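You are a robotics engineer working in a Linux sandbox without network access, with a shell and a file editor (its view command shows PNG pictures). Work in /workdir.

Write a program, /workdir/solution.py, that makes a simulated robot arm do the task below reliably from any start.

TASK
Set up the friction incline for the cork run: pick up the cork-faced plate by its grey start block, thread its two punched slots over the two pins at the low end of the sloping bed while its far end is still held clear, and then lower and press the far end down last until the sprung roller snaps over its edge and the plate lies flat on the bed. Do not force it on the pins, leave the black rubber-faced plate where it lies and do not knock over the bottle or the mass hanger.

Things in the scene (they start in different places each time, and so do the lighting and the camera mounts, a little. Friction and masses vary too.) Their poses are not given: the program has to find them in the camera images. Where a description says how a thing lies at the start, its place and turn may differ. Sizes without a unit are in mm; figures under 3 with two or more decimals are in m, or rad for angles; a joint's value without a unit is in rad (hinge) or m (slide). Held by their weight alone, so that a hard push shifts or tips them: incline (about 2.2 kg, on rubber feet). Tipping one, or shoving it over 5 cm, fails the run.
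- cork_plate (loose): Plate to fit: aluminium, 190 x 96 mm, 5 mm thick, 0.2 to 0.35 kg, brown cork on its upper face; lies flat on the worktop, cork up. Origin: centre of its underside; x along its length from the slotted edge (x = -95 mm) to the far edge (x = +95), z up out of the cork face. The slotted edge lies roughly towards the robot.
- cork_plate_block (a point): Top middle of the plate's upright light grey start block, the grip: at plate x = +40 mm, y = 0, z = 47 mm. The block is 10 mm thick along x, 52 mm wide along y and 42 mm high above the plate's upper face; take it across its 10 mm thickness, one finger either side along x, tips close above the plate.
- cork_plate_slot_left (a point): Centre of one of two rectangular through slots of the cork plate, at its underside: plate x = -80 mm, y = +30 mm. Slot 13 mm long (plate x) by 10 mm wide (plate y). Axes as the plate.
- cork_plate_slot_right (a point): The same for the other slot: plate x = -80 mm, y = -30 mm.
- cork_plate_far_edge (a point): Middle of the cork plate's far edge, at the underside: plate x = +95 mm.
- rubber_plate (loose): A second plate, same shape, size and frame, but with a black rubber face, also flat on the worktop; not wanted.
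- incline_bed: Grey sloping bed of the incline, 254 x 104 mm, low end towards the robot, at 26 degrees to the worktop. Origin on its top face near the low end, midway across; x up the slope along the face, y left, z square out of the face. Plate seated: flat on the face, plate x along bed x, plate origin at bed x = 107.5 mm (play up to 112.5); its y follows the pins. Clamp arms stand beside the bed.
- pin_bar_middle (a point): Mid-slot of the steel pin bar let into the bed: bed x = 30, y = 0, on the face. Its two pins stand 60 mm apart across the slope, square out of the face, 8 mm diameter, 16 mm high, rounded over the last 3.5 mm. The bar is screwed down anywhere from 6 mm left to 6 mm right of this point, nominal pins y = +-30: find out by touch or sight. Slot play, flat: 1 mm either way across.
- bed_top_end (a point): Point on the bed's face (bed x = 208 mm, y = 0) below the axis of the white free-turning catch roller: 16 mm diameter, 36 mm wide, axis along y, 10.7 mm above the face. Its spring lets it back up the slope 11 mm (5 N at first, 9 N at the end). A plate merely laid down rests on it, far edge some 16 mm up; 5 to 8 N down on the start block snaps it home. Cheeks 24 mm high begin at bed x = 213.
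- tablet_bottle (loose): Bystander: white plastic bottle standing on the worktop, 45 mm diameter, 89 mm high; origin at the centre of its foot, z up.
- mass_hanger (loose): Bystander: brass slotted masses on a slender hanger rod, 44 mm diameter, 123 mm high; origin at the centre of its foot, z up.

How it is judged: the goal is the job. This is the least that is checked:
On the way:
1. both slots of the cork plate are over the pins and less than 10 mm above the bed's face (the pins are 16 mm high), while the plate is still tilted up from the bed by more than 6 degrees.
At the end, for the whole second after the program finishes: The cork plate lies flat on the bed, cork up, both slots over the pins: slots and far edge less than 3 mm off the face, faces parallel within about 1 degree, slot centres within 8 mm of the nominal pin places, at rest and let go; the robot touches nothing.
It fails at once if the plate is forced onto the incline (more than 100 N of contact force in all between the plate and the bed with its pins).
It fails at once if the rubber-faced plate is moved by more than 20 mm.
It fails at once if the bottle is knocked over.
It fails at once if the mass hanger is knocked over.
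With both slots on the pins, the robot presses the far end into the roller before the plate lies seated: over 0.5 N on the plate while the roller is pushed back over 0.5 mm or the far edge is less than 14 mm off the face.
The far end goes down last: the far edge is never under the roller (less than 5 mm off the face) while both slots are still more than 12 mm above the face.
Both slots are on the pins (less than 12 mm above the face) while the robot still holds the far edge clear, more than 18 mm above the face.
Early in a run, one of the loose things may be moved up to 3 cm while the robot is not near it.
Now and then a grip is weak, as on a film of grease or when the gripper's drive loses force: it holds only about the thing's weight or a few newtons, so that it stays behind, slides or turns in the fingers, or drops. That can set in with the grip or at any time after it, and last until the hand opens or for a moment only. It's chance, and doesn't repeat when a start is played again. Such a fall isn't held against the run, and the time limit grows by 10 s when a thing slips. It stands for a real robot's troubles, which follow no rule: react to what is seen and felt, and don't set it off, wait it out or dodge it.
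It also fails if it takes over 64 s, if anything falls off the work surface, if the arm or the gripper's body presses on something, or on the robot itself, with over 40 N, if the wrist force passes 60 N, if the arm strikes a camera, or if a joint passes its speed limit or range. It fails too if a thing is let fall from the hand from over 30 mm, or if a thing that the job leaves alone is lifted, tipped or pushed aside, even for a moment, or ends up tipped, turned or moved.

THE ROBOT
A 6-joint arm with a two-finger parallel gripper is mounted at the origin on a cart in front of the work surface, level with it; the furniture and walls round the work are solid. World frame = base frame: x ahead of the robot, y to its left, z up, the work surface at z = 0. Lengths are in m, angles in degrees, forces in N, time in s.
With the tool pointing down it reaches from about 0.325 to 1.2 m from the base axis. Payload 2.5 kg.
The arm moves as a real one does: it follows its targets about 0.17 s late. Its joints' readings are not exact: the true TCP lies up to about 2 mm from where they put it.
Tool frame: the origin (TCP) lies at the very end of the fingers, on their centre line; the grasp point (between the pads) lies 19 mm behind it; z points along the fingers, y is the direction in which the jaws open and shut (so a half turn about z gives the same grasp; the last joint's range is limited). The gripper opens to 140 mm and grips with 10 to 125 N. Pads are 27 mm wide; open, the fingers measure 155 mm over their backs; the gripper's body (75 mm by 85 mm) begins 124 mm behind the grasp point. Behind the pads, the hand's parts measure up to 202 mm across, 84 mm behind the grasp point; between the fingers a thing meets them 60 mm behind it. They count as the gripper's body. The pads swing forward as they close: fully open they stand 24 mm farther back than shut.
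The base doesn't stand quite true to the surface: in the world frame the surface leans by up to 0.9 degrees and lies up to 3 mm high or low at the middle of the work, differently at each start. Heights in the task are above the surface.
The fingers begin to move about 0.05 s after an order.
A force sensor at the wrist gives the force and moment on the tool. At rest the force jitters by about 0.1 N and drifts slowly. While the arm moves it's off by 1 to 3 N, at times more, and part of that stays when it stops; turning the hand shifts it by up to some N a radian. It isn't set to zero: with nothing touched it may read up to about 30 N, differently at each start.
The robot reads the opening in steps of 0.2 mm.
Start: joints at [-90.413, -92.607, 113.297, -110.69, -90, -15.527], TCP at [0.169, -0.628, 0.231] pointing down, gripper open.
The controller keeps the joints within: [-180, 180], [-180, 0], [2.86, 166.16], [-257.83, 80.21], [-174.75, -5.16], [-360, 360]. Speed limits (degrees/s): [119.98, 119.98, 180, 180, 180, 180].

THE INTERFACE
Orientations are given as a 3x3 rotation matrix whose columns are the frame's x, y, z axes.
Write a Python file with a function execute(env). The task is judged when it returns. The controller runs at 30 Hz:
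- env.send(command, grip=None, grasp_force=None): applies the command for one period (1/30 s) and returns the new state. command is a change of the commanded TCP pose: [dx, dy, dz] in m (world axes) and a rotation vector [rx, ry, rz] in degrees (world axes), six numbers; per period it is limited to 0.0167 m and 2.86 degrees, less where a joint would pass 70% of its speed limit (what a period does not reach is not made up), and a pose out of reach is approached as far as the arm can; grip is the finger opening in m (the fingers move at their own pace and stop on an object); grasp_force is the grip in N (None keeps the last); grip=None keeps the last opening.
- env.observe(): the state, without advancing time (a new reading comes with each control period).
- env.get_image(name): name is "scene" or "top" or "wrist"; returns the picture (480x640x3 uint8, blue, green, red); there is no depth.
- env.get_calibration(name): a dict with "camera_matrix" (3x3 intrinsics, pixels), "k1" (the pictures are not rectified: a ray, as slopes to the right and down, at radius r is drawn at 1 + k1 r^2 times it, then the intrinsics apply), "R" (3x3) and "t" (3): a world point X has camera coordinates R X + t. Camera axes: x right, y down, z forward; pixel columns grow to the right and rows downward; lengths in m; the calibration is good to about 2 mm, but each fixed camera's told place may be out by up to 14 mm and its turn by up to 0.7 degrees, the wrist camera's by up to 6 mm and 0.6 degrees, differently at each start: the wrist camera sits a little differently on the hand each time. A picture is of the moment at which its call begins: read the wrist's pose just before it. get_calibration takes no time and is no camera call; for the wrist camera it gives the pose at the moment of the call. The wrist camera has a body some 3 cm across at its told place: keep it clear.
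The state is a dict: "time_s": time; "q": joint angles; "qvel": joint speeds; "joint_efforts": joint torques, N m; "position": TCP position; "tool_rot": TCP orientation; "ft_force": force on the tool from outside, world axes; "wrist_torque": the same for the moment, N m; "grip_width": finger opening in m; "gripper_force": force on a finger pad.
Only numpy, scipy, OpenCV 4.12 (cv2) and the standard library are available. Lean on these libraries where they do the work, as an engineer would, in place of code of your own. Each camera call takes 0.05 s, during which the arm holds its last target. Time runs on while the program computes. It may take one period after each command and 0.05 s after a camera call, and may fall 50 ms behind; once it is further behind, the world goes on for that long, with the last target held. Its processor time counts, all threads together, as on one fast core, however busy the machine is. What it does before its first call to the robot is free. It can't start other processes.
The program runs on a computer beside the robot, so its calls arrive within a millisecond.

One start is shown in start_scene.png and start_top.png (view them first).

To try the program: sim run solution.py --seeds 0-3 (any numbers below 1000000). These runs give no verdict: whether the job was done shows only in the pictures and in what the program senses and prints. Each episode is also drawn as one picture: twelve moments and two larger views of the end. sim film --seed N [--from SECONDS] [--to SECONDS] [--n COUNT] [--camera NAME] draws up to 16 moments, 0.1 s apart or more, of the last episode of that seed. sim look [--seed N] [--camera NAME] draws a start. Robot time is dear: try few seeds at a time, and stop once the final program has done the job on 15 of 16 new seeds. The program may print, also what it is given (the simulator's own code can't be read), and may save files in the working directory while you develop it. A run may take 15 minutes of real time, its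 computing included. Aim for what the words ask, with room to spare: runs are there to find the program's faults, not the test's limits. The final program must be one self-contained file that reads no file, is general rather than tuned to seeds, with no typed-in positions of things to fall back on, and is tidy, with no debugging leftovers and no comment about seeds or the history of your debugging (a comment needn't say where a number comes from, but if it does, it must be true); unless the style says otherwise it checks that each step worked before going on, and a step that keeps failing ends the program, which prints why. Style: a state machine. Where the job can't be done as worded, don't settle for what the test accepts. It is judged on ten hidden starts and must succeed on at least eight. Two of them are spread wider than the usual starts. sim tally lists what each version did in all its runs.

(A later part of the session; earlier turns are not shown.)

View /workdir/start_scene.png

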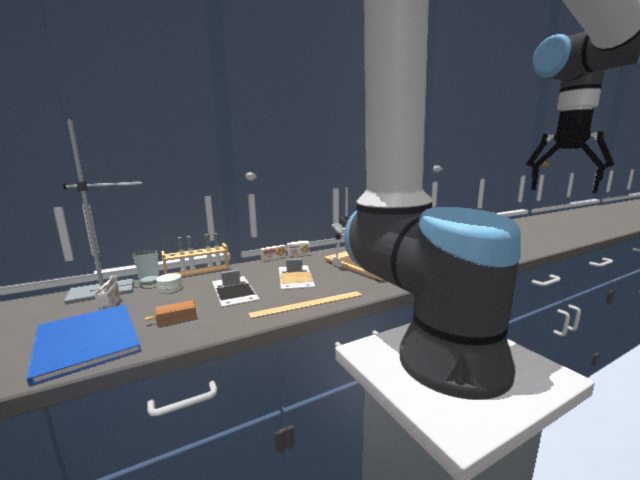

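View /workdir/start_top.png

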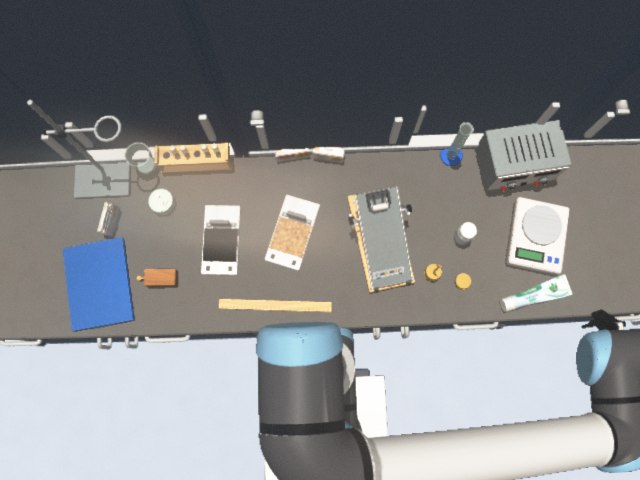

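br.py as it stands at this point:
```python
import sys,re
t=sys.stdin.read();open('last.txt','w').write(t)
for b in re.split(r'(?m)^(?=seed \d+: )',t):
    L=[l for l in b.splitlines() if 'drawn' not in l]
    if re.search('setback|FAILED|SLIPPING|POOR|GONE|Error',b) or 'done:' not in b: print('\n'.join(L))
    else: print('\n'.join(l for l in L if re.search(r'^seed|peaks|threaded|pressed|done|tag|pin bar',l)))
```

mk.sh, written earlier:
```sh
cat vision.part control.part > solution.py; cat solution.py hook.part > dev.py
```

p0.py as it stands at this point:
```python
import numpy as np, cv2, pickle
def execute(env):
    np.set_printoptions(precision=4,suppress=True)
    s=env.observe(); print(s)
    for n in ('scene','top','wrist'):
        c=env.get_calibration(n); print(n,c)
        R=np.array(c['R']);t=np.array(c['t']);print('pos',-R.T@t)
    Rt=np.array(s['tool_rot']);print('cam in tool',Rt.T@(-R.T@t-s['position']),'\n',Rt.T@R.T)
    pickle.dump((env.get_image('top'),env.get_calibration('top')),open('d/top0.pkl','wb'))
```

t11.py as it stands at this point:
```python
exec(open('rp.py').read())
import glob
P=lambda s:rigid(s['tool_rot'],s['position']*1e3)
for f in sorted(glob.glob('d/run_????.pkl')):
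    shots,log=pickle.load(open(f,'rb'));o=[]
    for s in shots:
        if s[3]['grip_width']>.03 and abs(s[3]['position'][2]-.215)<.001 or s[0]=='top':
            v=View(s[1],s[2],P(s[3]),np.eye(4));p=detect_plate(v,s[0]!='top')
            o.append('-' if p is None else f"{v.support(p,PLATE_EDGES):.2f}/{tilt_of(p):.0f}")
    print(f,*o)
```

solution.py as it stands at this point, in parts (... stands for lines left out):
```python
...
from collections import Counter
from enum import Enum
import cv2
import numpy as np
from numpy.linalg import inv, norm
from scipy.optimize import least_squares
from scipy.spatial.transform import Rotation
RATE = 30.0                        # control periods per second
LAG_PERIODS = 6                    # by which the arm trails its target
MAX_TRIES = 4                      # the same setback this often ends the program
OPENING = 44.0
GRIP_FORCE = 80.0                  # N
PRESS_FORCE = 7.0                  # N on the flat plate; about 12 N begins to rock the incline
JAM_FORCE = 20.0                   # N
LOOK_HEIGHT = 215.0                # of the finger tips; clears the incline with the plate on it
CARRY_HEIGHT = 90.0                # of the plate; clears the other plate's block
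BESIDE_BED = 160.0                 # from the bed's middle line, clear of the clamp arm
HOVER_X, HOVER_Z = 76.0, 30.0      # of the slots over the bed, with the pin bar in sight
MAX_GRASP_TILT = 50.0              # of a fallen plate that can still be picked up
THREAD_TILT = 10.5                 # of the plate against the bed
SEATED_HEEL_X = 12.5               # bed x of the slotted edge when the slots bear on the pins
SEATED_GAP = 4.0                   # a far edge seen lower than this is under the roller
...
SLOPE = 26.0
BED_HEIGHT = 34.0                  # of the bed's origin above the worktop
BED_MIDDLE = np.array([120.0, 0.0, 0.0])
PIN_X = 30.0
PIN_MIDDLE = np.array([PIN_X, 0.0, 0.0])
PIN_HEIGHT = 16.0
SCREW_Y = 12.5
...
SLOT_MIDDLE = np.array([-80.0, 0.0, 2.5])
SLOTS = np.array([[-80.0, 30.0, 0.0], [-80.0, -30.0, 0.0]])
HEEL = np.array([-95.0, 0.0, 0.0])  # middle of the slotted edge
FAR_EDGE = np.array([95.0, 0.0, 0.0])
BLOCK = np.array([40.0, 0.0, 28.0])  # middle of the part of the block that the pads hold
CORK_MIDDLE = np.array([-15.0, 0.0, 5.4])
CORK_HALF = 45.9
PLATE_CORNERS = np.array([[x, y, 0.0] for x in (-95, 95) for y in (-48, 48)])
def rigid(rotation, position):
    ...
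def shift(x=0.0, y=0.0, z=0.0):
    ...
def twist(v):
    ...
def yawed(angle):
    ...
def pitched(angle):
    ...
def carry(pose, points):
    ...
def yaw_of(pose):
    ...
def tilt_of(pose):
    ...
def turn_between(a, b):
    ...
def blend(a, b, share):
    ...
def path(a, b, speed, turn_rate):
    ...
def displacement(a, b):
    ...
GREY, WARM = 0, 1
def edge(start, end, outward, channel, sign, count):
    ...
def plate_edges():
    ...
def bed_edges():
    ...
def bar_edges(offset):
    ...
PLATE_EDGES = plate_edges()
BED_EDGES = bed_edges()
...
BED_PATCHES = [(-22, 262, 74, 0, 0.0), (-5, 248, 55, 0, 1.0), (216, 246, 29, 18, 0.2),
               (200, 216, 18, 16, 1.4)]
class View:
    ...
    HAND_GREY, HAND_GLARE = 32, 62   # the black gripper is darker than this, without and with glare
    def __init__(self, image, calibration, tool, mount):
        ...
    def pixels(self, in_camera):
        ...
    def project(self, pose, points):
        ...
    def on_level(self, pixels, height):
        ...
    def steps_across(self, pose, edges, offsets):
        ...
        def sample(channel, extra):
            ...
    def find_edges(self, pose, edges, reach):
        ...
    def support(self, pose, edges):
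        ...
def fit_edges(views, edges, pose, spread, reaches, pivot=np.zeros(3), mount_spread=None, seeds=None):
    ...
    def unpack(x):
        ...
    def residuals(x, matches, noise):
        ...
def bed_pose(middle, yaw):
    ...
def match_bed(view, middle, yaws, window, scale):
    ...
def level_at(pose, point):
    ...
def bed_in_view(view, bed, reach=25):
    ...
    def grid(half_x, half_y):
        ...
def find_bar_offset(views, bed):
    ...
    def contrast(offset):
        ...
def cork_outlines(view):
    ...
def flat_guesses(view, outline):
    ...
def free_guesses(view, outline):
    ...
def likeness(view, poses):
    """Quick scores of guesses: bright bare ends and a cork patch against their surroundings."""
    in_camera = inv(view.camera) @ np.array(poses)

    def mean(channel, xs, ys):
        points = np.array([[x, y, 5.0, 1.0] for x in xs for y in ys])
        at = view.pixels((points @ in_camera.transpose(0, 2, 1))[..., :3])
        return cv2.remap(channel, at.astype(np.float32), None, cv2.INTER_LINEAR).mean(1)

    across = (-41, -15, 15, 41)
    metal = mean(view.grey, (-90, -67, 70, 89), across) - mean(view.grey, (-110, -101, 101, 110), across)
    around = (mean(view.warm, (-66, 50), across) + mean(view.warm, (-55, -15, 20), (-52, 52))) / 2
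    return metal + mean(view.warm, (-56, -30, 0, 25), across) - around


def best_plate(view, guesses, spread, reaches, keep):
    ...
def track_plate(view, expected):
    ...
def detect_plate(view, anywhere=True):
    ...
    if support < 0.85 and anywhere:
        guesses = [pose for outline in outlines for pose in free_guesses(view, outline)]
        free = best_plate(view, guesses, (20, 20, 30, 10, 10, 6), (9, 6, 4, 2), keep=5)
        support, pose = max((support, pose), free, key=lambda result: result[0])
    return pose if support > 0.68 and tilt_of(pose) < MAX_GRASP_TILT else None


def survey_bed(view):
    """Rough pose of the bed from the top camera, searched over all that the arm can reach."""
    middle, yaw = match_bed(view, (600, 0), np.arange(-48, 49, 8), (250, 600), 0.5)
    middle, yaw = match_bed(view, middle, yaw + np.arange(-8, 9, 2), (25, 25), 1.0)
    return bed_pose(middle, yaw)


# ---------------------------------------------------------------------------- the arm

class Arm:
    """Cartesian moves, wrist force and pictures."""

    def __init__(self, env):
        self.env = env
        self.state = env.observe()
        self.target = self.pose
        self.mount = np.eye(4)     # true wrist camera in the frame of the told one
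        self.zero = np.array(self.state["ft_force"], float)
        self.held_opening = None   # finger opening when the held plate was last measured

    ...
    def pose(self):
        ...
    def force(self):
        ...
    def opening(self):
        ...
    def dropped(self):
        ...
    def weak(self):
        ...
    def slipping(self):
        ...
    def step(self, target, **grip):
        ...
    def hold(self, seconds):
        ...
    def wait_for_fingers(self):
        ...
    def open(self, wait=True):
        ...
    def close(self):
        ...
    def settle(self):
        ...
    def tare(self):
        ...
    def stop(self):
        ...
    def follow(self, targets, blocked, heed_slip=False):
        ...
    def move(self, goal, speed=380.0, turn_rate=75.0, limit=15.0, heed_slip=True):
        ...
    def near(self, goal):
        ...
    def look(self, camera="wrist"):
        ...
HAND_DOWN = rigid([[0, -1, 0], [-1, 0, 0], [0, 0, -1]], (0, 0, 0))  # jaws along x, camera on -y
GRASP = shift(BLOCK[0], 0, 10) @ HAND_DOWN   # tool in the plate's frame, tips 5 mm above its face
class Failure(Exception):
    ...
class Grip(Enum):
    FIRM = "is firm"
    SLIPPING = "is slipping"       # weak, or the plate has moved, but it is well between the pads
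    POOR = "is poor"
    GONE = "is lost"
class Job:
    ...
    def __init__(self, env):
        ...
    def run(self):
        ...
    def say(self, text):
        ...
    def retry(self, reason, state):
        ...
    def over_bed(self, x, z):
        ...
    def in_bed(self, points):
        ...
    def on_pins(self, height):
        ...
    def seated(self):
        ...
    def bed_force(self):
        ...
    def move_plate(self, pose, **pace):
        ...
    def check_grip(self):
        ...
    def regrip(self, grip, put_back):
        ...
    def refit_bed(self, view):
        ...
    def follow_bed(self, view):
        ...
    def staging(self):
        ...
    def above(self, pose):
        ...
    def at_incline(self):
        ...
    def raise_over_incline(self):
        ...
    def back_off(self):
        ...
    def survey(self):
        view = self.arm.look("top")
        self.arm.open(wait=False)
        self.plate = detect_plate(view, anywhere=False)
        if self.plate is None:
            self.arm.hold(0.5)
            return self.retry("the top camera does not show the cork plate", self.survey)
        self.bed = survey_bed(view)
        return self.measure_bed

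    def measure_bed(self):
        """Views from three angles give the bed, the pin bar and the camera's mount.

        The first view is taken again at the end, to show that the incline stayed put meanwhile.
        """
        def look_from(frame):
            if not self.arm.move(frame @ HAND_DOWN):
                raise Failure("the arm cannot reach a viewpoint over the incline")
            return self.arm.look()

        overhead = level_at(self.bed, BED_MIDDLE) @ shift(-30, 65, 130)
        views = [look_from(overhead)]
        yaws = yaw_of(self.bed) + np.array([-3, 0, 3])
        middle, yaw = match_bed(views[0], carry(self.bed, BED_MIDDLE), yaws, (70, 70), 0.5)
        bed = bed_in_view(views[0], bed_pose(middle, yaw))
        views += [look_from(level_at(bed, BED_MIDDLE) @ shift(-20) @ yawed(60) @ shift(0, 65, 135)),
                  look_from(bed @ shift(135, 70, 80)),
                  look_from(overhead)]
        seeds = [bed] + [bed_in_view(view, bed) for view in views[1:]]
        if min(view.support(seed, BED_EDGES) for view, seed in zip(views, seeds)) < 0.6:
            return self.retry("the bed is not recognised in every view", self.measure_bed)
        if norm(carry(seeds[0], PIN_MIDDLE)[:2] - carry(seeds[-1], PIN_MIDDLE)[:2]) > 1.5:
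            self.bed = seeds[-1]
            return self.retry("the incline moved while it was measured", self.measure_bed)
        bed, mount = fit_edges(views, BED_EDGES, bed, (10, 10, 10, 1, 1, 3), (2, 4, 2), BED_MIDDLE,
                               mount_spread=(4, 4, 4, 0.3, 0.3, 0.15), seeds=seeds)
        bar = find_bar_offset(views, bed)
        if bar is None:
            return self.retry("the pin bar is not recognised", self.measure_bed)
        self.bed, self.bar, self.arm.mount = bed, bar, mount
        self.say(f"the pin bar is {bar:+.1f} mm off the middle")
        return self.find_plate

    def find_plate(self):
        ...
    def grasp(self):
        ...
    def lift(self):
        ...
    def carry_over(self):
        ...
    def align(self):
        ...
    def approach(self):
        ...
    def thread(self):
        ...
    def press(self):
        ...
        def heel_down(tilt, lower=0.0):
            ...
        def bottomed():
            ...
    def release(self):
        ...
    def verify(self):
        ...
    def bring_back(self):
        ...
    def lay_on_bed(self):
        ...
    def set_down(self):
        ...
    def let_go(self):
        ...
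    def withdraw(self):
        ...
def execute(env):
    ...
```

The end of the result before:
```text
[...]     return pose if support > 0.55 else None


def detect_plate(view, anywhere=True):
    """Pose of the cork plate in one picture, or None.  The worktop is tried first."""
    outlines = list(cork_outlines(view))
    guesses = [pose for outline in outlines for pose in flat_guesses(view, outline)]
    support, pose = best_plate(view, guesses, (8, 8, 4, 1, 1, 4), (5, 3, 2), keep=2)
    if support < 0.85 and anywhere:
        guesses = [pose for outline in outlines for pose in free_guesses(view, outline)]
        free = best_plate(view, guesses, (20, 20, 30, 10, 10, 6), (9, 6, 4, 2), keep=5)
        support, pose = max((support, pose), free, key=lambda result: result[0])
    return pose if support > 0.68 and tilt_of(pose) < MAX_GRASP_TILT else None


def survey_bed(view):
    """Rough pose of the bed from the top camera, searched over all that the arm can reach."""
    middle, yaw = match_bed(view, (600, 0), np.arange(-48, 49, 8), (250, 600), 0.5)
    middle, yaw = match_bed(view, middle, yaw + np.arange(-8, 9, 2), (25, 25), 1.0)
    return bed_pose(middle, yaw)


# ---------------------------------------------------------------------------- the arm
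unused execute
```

```bash
cd /workdir; sed -i 's/\bseeds\b/starts/g; s/view.support(seed, BED_EDGES) for view, seed in/view.support(start, BED_EDGES) for view, start in/; s/the first starts from starts, one pose per view, if they/the first uses starts, one pose per view, if they/; s/searched over all that the arm can reach/searched for across the worktop/; s/(600, 0), np.arange(-48, 49, 8), (250, 600)/(580, 0), np.arange(-48, 49, 8), (280, 600)/' vision.part control.part
python3 - <<'E'
v=open('/workdir/vision.part').read()
v=v.replace('''    metal = mean(view.grey, (-90, -67, 70, 89), across) - mean(view.grey, (-110, -101, 101, 110), across)
''','''    ends, beyond = (-90, -67, 70, 89), (-110, -101, 101, 110)
    metal = mean(view.grey, ends, across) - mean(view.grey, beyond, across)
''')
open('/workdir/vision.part','w').write(v)
E
sh mk.sh; grep -n -i seed solution.py; mkdir -p tops; for s in $(seq 30 79); do f=$(sim look --seed $s --camera top | awk '{print $2}'); mv $f tops/$s.png; done
cat > t12.py <<'E'
exec(open('solution.py').read())
import pickle
_,c=pickle.load(open('d/top0.pkl','rb'));o=[]
for i in range(30,80):
    im=cv2.imread(f'tops/{i}.png');v=View(im,c,np.eye(4),np.eye(4));b=survey_bed(v);p=detect_plate(v,False)
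    if p is None or v.support(p,PLATE_EDGES)<.9:print(i,'plate',p is not None and v.support(p,PLATE_EDGES))
    im=im.copy()
    for P,E in((b,BED_EDGES),(p,PLATE_EDGES)):
        if P is not None:
            for u in v.project(P,E[:,:3]):cv2.circle(im,tuple(u.round().astype(int).tolist()),0,(0,0,255))
    o.append(im[150:320,150:490])
cv2.imwrite('m.png',np.vstack([np.hstack(o[i:i+5]) for i in range(0,50,5)]))
E
python3 t12.py
```

View /workdir/m.png

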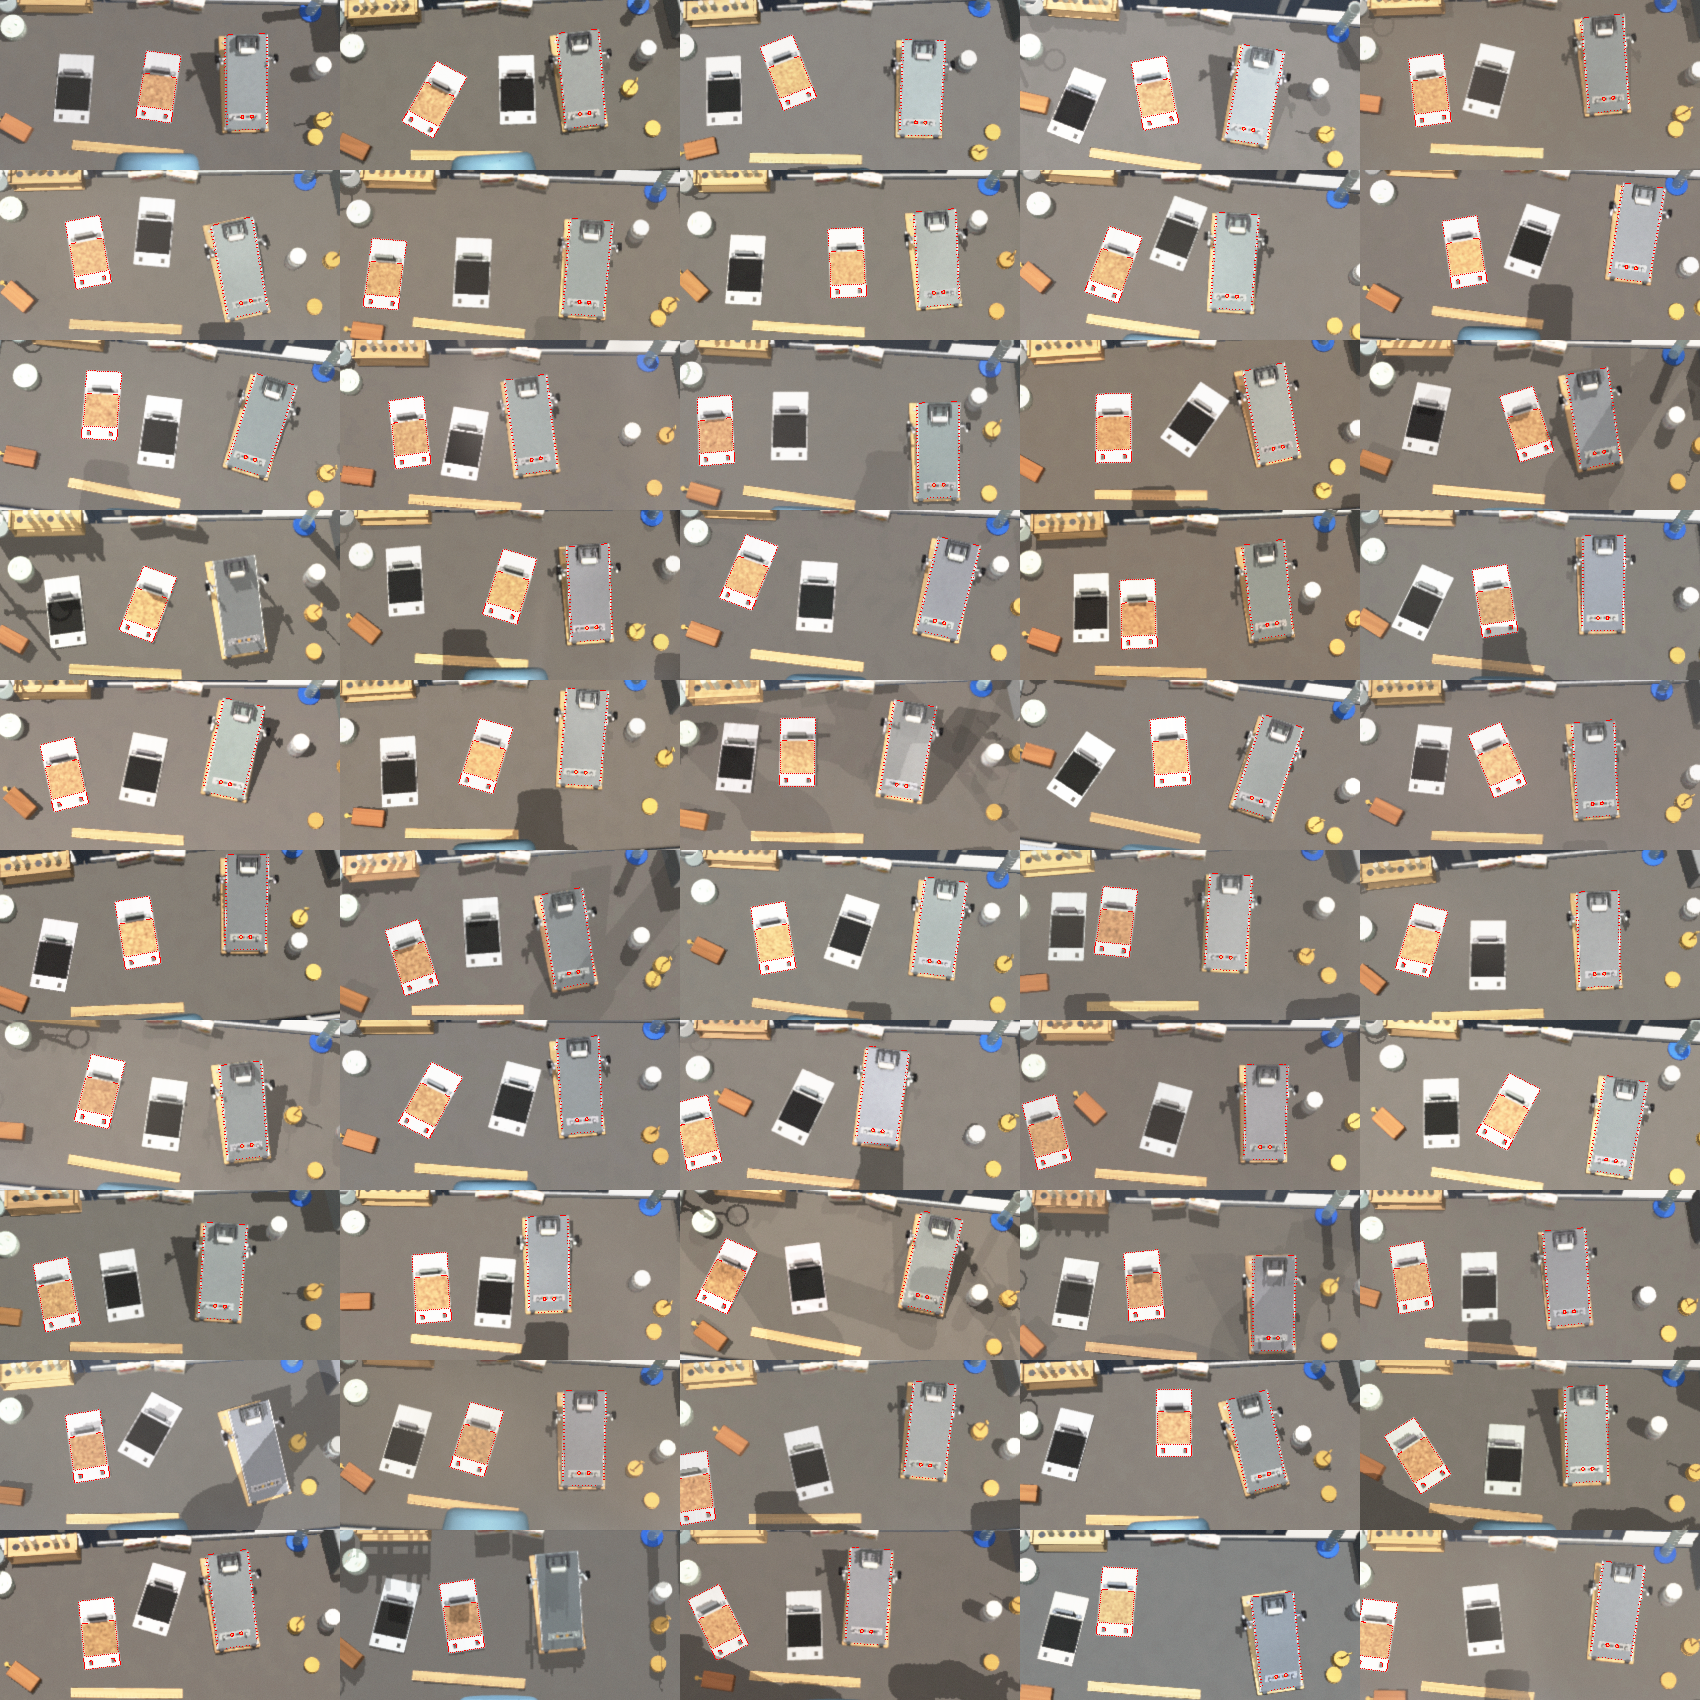

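```bash
cd /workdir; cat > t13.py <<'E'
exec(open('solution.py').read())
import pickle,time
np.set_printoptions(suppress=True,precision=2,linewidth=200)
_,c=pickle.load(open('d/top0.pkl','rb'))
def detail(view,bed):
    def s(ch,pts):
        at=view.project(bed,np.array(pts,float))[None].astype('f4');return cv2.remap(ch,at,None,cv2.INTER_LINEAR)[0]
    w=view.warm/(view.grey+10)
    scr=s(w,[(30,y,0) for y in(-12.5,12.5)]).min()-np.median(s(w,[(x,y,0) for x in(15,45) for y in(-25,0,25)]))
    return scr
for i in list(range(30,80)):
    v=View(cv2.imread(f'tops/{i}.png'),c,np.eye(4),np.eye(4));R=[];t=time.process_time()
    for y in range(-500,501,200):
        m,a=match_bed(v,(580,y),np.arange(-40,41,10),(280,110),.4)
        m,a=match_bed(v,m,a+np.arange(-6,7,3),(20,20),1.)
        b=fit_edges([v],BED_EDGES,bed_pose(m,a),(8,8,2,.3,.3,3),(3,2),BED_MIDDLE)[0]
        R.append((v.support(b,BED_EDGES),detail(v,b),*carry(b,BED_MIDDLE)[:2]))
    R=np.array(sorted(R,reverse=True));o=[r for r in R if norm(r[2:]-R[0,2:])>40][0]
    print(i,R[0],o,round(time.process_time()-t,2))
E
python3 t13.py
```

```text
30 [   0.95    0.56  534.53 -182.47] [  0.28  -0.01 464.19 550.51] 1.62
31 [   0.91    0.62  542.2  -172.09] [  0.28   0.01 416.03 563.16] 1.7
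32 [   0.95    0.63  520.18 -170.03] [  0.28  -0.   398.02 617.49] 1.65
33 [   0.91    0.54  500.31 -149.97] [  0.28  -0.01 460.72 553.83] 1.63
34 [   0.98    0.59  582.42 -182.92] [  0.34  -0.04 518.11 264.53] 1.62
35 [   0.93    0.56  492.08 -166.47] [  0.29   0.03 538.78 216.56] 1.64
36 [   0.95    0.59  492.25 -183.42] [  0.3   -0.   442.24 604.28] 1.61
37 [   0.9     0.6   517.65 -210.86] [  0.3   -0.01 425.87 555.15] 1.59
38 [  0.86   0.54 508.7  -98.63] [  0.27   0.01 469.56 619.52] 1.65
39 [   0.94    0.58  585.83 -263.43] [  0.28  -0.01 483.37 551.65] 1.66
40 [   0.99    0.56  525.52 -219.55] [   0.29   -0.62  437.78 -591.54] 1.64
41 [  0.96   0.56 528.39 -41.16] [  0.24  -0.01 415.28 619.14] 1.63
42 [   0.98    0.63  459.47 -211.1 ] [  0.26  -0.02 459.74 633.06] 1.63
43 [   0.95    0.58  558.17 -197.73] [  0.32  -0.02 414.59 553.01] 1.61
44 [   0.93    0.64  545.24 -151.36] [  0.33  -0.01 452.34 550.83] 1.63
45 [   0.93    0.58  499.25 -164.67] [  0.28  -0.05 517.23  77.99] 1.62
46 [   0.97    0.54  532.29 -190.57] [  0.3    0.   446.42 551.13] 1.63
47 [   0.96    0.54  542.13 -237.14] [   0.26   -0.    496.   -592.43] 1.62
48 [   0.95    0.6   540.07 -188.52] [  0.27   0.01 406.98 549.41] 1.6
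49 [   0.99    0.59  558.54 -175.74] [  0.28  -0.01 457.76 553.89] 1.58
50 [   0.97    0.53  570.22 -151.28] [  0.3   -0.   505.23 295.94] 1.65
51 [   0.95    0.52  599.99 -177.74] [  0.28  -0.   554.34  86.63] 1.61
52 [   0.93    0.48  567.31 -134.42] [  0.29  -0.   715.73 297.14] 1.61
53 [   0.98    0.59  522.27 -183.93] [  0.26   0.04 561.21  73.25] 1.64
54 [   0.97    0.54  516.07 -154.02] [   0.3     0.01  532.5  -563.82] 1.67
55 [   0.96    0.61  613.05 -185.88] [  0.32  -0.02 380.27 567.65] 1.67
56 [   0.96    0.58  518.   -137.38] [  0.33   0.26 506.57 287.1 ] 1.68
57 [   0.98    0.59  546.32 -216.17] [   0.29   -0.01  462.66 -586.29] 1.66
58 [  0.92   0.53 562.47 -84.55] [   0.29   -0.01  565.41 -548.63] 1.66
59 [   0.93    0.54  516.28 -163.1 ] [  0.28  -0.01 358.83 612.33] 1.64
60 [   0.96    0.57  510.97 -177.35] [  0.31  -0.29 594.54 198.83] 1.67
61 [   0.93    0.59  577.47 -168.23] [   0.26    0.04  517.85 -594.83] 1.66
62 [  0.89   0.59 548.32 -67.92] [  0.38  -0.09 465.46 398.76] 1.65
63 [   0.87    0.58  507.35 -180.49] [  0.3   -0.06 466.15 393.5 ] 1.64
64 [   0.91    0.55  469.45 -210.4 ] [  0.3   -0.01 455.71 606.8 ] 1.68
65 [   0.92    0.59  537.13 -120.66] [  0.32   0.01 396.64 615.44] 1.63
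66 [  0.97   0.58 560.2  -85.01] [  0.28   0.   446.2  609.43] 1.62
67 [   0.94    0.57  559.55 -196.64] [  0.35  -0.08 536.75 342.6 ] 1.66
68 [   0.83    0.61  452.52 -199.3 ] [  0.24  -0.01 431.11 629.94] 1.68
69 [  0.95   0.53 521.47 -81.55] [  0.3    0.   443.18 572.37] 1.67
70 [   0.96    0.55  509.96 -216.3 ] [  0.28  -0.05 530.02 236.57] 1.7
71 [   0.97    0.49  543.52 -176.34] [  0.3   -0.   541.21  93.09] 1.64
72 [   0.95    0.52  567.49 -192.16] [  0.29  -0.02 398.97 569.13] 1.65
73 [   0.95    0.6   537.11 -160.57] [   0.27   -0.    541.35 -554.88] 1.69
74 [   0.95    0.5   554.81 -131.27] [  0.29  -0.   351.61  91.71] 1.64
75 [   0.91    0.57  567.8  -149.1 ] [  0.27   0.   481.51 204.76] 1.64
76 [   0.62    0.53  564.13 -109.12] [  0.32  -0.   447.82 617.8 ] 1.67
77 [  0.85   0.57 578.85 -33.63] [   0.33   -0.    531.69 -562.07] 1.65
78 [   0.95    0.66  455.52 -207.34] [  0.31  -0.01 432.98 568.68] 1.61
79 [   0.99    0.58  536.65 -210.77] [  0.3   -0.03 488.   408.82] 1.62
```

```bash
cd /workdir; python3 - <<'E'
v=open('vision.part').read()
a=v.index('def survey_bed')
v=v[:a]+'''def survey_bed(view):
    """Rough pose of the bed from the top camera, or None.

    Each strip of the worktop offers its best template match; the bed's edges decide among them.
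    """
    candidates = []
    for y in range(-500, 501, 200):
        middle, yaw = match_bed(view, (580, y), np.arange(-40, 41, 10), (280, 110), 0.4)
        middle, yaw = match_bed(view, middle, yaw + np.arange(-6, 7, 3), (20, 20), 1.0)
        candidates.append(fit_edges([view], BED_EDGES, bed_pose(middle, yaw),
                                    (8, 8, 2, 0.3, 0.3, 3), (3, 2), BED_MIDDLE)[0])
    bed = max(candidates, key=lambda pose: view.support(pose, BED_EDGES))
    return bed if view.support(bed, BED_EDGES) > 0.4 else None

'''
open('vision.part','w').write(v)
c=open('control.part').read()
def rep(a,b):
    global c
    assert c.count(a)==1,a
    c=c.replace(a,b)
rep('''        self.plate = detect_plate(view, anywhere=False)
        if self.plate is None:
            self.arm.hold(0.5)
            return self.retry("the top camera does not show the cork plate", self.survey)
        self.bed = survey_bed(view)
''','''        self.plate = detect_plate(view, anywhere=False)
        self.bed = survey_bed(view)
        if self.plate is None or self.bed is None:
            self.arm.hold(0.5)
            missing = "cork plate" if self.plate is None else "incline"
            return self.retry(f"the top camera does not show the {missing}", self.survey)
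''')
rep('''        yaws = yaw_of(self.bed) + np.array([-3, 0, 3])
        middle, yaw = match_bed(views[0], carry(self.bed, BED_MIDDLE), yaws, (70, 70), 0.5)
        bed = bed_in_view(views[0], bed_pose(middle, yaw))
''','''        bed = bed_in_view(views[0], self.bed, reach=60)
''')
open('control.part','w').write(c)
E
sh mk.sh
cat > t14.py <<'E'
exec(open('rp.py').read())
import glob
P=lambda s:rigid(s['tool_rot'],s['position']*1e3);rng=np.random.default_rng(0)
for f in sorted(glob.glob('d/run_????.pkl')):
    shots,log=pickle.load(open(f,'rb'));V=[View(s[1],s[2],P(s[3]),np.eye(4)) for s in shots[:2]]
    b=survey_bed(V[0]);r=bed_in_view(V[1],b,60)
    o=[V[1].support(bed_in_view(V[1],shift(*rng.uniform(-30,30,2),rng.uniform(-6,6))@b@shift(120)@twist([0,0,0,*rng.uniform(-1,1,3)*[1,1,2]])@shift(-120),60),BED_EDGES) for k in range(8)]
    print(f,(r-b)[:3,3],round(yaw_of(r)-yaw_of(b),1),round(V[1].support(r,BED_EDGES),2),round(min(o),2))
E
python3 t14.py; for s in 45 70 76; do sim run dev.py --seeds $s | python3 br.py; grep -h -E 'sup|bed seen' last.txt | grep -oE 'sup [0-9.]+|\] [0-9.]+ [0-9.]+$' | tr '\n' ' '; done
```

```text
d/run_06c2.pkl [-16.14 -12.99  -8.29] 0.1 0.92 0.92
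d/run_1775.pkl [18.67  7.71  0.22] 0.2 0.97 0.97
d/run_3eb1.pkl [ 5.73  5.91 -0.14] 0.2 0.98 0.98
d/run_3fb3.pkl [-15.83  -6.49   2.23] 0.5 0.99 0.99
d/run_821c.pkl [16.5   5.84 -4.22] -0.3 0.95 0.95
d/run_871b.pkl [ 10.83 -15.58   3.88] 0.2 0.99 0.99
d/run_94da.pkl [  1.75 -12.45   5.56] 0.4 0.99 0.99
d/run_9926.pkl [-1.78  7.24  1.84] 0.3 0.98 0.98
d/run_ad08.pkl [10.79 -3.46  0.08] -0.2 0.98 0.98
d/run_ad43.pkl [ 10.96 -25.96   2.99] -0.3 0.99 0.99
d/run_ad83.pkl [ 1.7  10.41  0.48] -0.2 0.98 0.98
d/run_b5e6.pkl [-2.67  6.64  5.51] -0.5 0.98 0.98
d/run_be4a.pkl [ 9.23 -6.1  -0.65] 0.5 0.99 0.99
d/run_c385.pkl [ 2.44 13.36 -0.55] 0.1 0.99 0.99
d/run_d90f.pkl [-10.88  33.58   1.48] -0.4 1.0 1.0
d/run_db45.pkl [ 8.58 -3.08 -1.09] 0.0 0.99 0.99
d/run_f46a.pkl [-20.19 -40.5    6.15] 1.1 0.97 0.24

seed 45: ran (26.23 s, 1.23 s of it while the program computed)
  peaks (forces smoothed over 0.04 s; joint_speed as a share of its limit): {'wrist_N': 8.63, 'joint_speed': 0.58}
      8.2 s  the pin bar is +0.1 mm off the middle
     20.4 s  threaded: slots 2.7 mm and far edge 33 mm above the face
             pressed: Fmin [-5.6 -2.  -1.4] Fmax [ 1.1  2.9 10.1] min far z 0.5 seen far -0.4
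     24.9 s  done: the plate is seated, slots -0.0 mm and far edge -0.8 mm off the face
    tag 1527 max q3 151.9 end 24.8833
sup 0.98 sup 0.97 sup 0.97 sup 0.98 ] 0.98 0.97 sup 0.97 ] 0.83 0.82 sup 0.98 sup 0.88 sup 0.90 
seed 70: ran (28.58 s, 1.32 s of it while the program computed)
  peaks (forces smoothed over 0.04 s; joint_speed as a share of its limit): {'wrist_N': 8.4, 'joint_speed': 0.69}
      8.1 s  the pin bar is +2.9 mm off the middle
     22.2 s  threaded: slots 3.2 mm and far edge 33 mm above the face
             pressed: Fmin [-6.1 -1.9 -2.8] Fmax [ 0.7  2.1 10.6] min far z 0.1 seen far -0.5
     27.1 s  done: the plate is seated, slots +0.5 mm and far edge +0.6 mm off the face
    tag a897 max q3 151.1 end 27.0917
sup 0.99 sup 0.99 sup 0.98 sup 0.98 ] 0.98 0.98 sup 0.93 ] 0.76 0.76 sup 0.89 sup 0.86 sup 0.88 
seed 76: ran (26.27 s, 1.18 s of it while the program computed)
  peaks (forces smoothed over 0.04 s; joint_speed as a share of its limit): {'wrist_N': 9.73, 'joint_speed': 0.44}
      8.5 s  the pin bar is -5.0 mm off the middle
     20.4 s  threaded: slots 3.1 mm and far edge 33 mm above the face
             pressed: Fmin [-4.6 -1.7 -0.3] Fmax [ 1.4  2.4 11.3] min far z 0.7 seen far -0.4
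     24.9 s  done: the plate is seated, slots +0.4 mm and far edge -0.7 mm off the face
    tag 30cc max q3 153.2 end 24.8667
sup 0.99 sup 0.99 sup 0.98 sup 0.98 ] 0.95 0.87 sup 0.98 ] 0.83 0.83 sup 0.97 sup 0.90 sup 0.94
```

```bash
cd /workdir; sed -i 's/self.bed, reach=60)/self.bed, reach=80)/' control.part; sh mk.sh; sed -i 's/,60)/,80)/g' t14.py; python3 t14.py | awk '{printf "%s ",$NF}'; echo; sim run solution.py --seeds 2000-2007 | python3 br.py
```

```text
0.92 0.95 0.97 0.45 0.97 0.99 0.95 0.99 0.99 0.98 0.99 0.98 0.99 0.98 0.98 0.99 0.99 1.0 0.99 0.97 

seed 2000: ran (32.1 s, 1.17 s of it while the program computed)
  peaks (forces smoothed over 0.04 s; joint_speed as a share of its limit): {'wrist_N': 10.42, 'joint_speed': 0.5}
  printed:
      0.0 s  survey
      0.1 s  measure_bed
      8.5 s  setback: the incline moved while it was measured
      8.5 s  measure_bed
     13.7 s  the pin bar is -3.8 mm off the middle
     13.7 s  find_plate
     15.4 s  grasp
     18.0 s  lift
     19.6 s  carry_over
     21.0 s  align
     22.5 s  approach
     23.8 s  thread
     25.8 s  threaded: slots 2.5 mm and far edge 32 mm above the face
     25.8 s  press
     29.4 s  release
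     30.7 s  verify
     30.7 s  done: the plate is seated, slots -0.0 mm and far edge -1.6 mm off the face
seed 2001: ran (26.97 s, 1.03 s of it while the program computed)
  peaks (forces smoothed over 0.04 s; joint_speed as a share of its limit): {'wrist_N': 8.42, 'joint_speed': 0.56}
      8.2 s  the pin bar is -0.8 mm off the middle
     21.0 s  threaded: slots 2.8 mm and far edge 32 mm above the face
     25.6 s  done: the plate is seated, slots -0.1 mm and far edge -1.4 mm off the face
seed 2002: ran (26.42 s, 0.79 s of it while the program computed)
  peaks (forces smoothed over 0.04 s; joint_speed as a share of its limit): {'wrist_N': 9.02, 'joint_speed': 0.51}
      8.4 s  the pin bar is +2.4 mm off the middle
     20.4 s  threaded: slots 2.6 mm and far edge 33 mm above the face
     25.1 s  done: the plate is seated, slots -1.5 mm and far edge -0.9 mm off the face
seed 2003: ran (26.32 s, 1.02 s of it while the program computed)
  peaks (forces smoothed over 0.04 s; joint_speed as a share of its limit): {'wrist_N': 9.81, 'joint_speed': 0.45}
      8.7 s  the pin bar is -3.2 mm off the middle
     20.3 s  threaded: slots 2.8 mm and far edge 33 mm above the face
     25.0 s  done: the plate is seated, slots -0.8 mm and far edge -4.0 mm off the face
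seed 2004: ran (26.91 s, 1.14 s of it while the program computed)
  peaks (forces smoothed over 0.04 s; joint_speed as a share of its limit): {'wrist_N': 9.42, 'joint_speed': 0.44}
      8.5 s  the pin bar is +0.5 mm off the middle
     20.9 s  threaded: slots 2.8 mm and far edge 32 mm above the face
     25.6 s  done: the plate is seated, slots -0.0 mm and far edge -1.2 mm off the face
seed 2005: ran (28.64 s, 0.68 s of it while the program computed)
  peaks (forces smoothed over 0.04 s; joint_speed as a share of its limit): {'wrist_N': 9.11, 'joint_speed': 0.7}
      7.7 s  the pin bar is -5.7 mm off the middle
     22.4 s  threaded: slots 3.9 mm and far edge 33 mm above the face
     27.3 s  done: the plate is seated, slots +0.6 mm and far edge -1.2 mm off the face
seed 2006: ran (28.27 s, 1.04 s of it while the program computed)
  peaks (forces smoothed over 0.04 s; joint_speed as a share of its limit): {'wrist_N': 9.15, 'joint_speed': 0.44}
      8.2 s  the pin bar is -2.4 mm off the middle
     22.1 s  threaded: slots 3.3 mm and far edge 33 mm above the face
     26.9 s  done: the plate is seated, slots -0.8 mm and far edge -2.4 mm off the face
seed 2007: ran (27.99 s, 0.96 s of it while the program computed)
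  peaks (forces smoothed over 0.04 s; joint_speed as a share of its limit): {'wrist_N': 7.78, 'joint_speed': 0.45}
      8.3 s  the pin bar is -2.4 mm off the middle
     21.8 s  threaded: slots 3.0 mm and far edge 33 mm above the face
     26.6 s  done: the plate is seated, slots -0.2 mm and far edge -1.7 mm off the face
```

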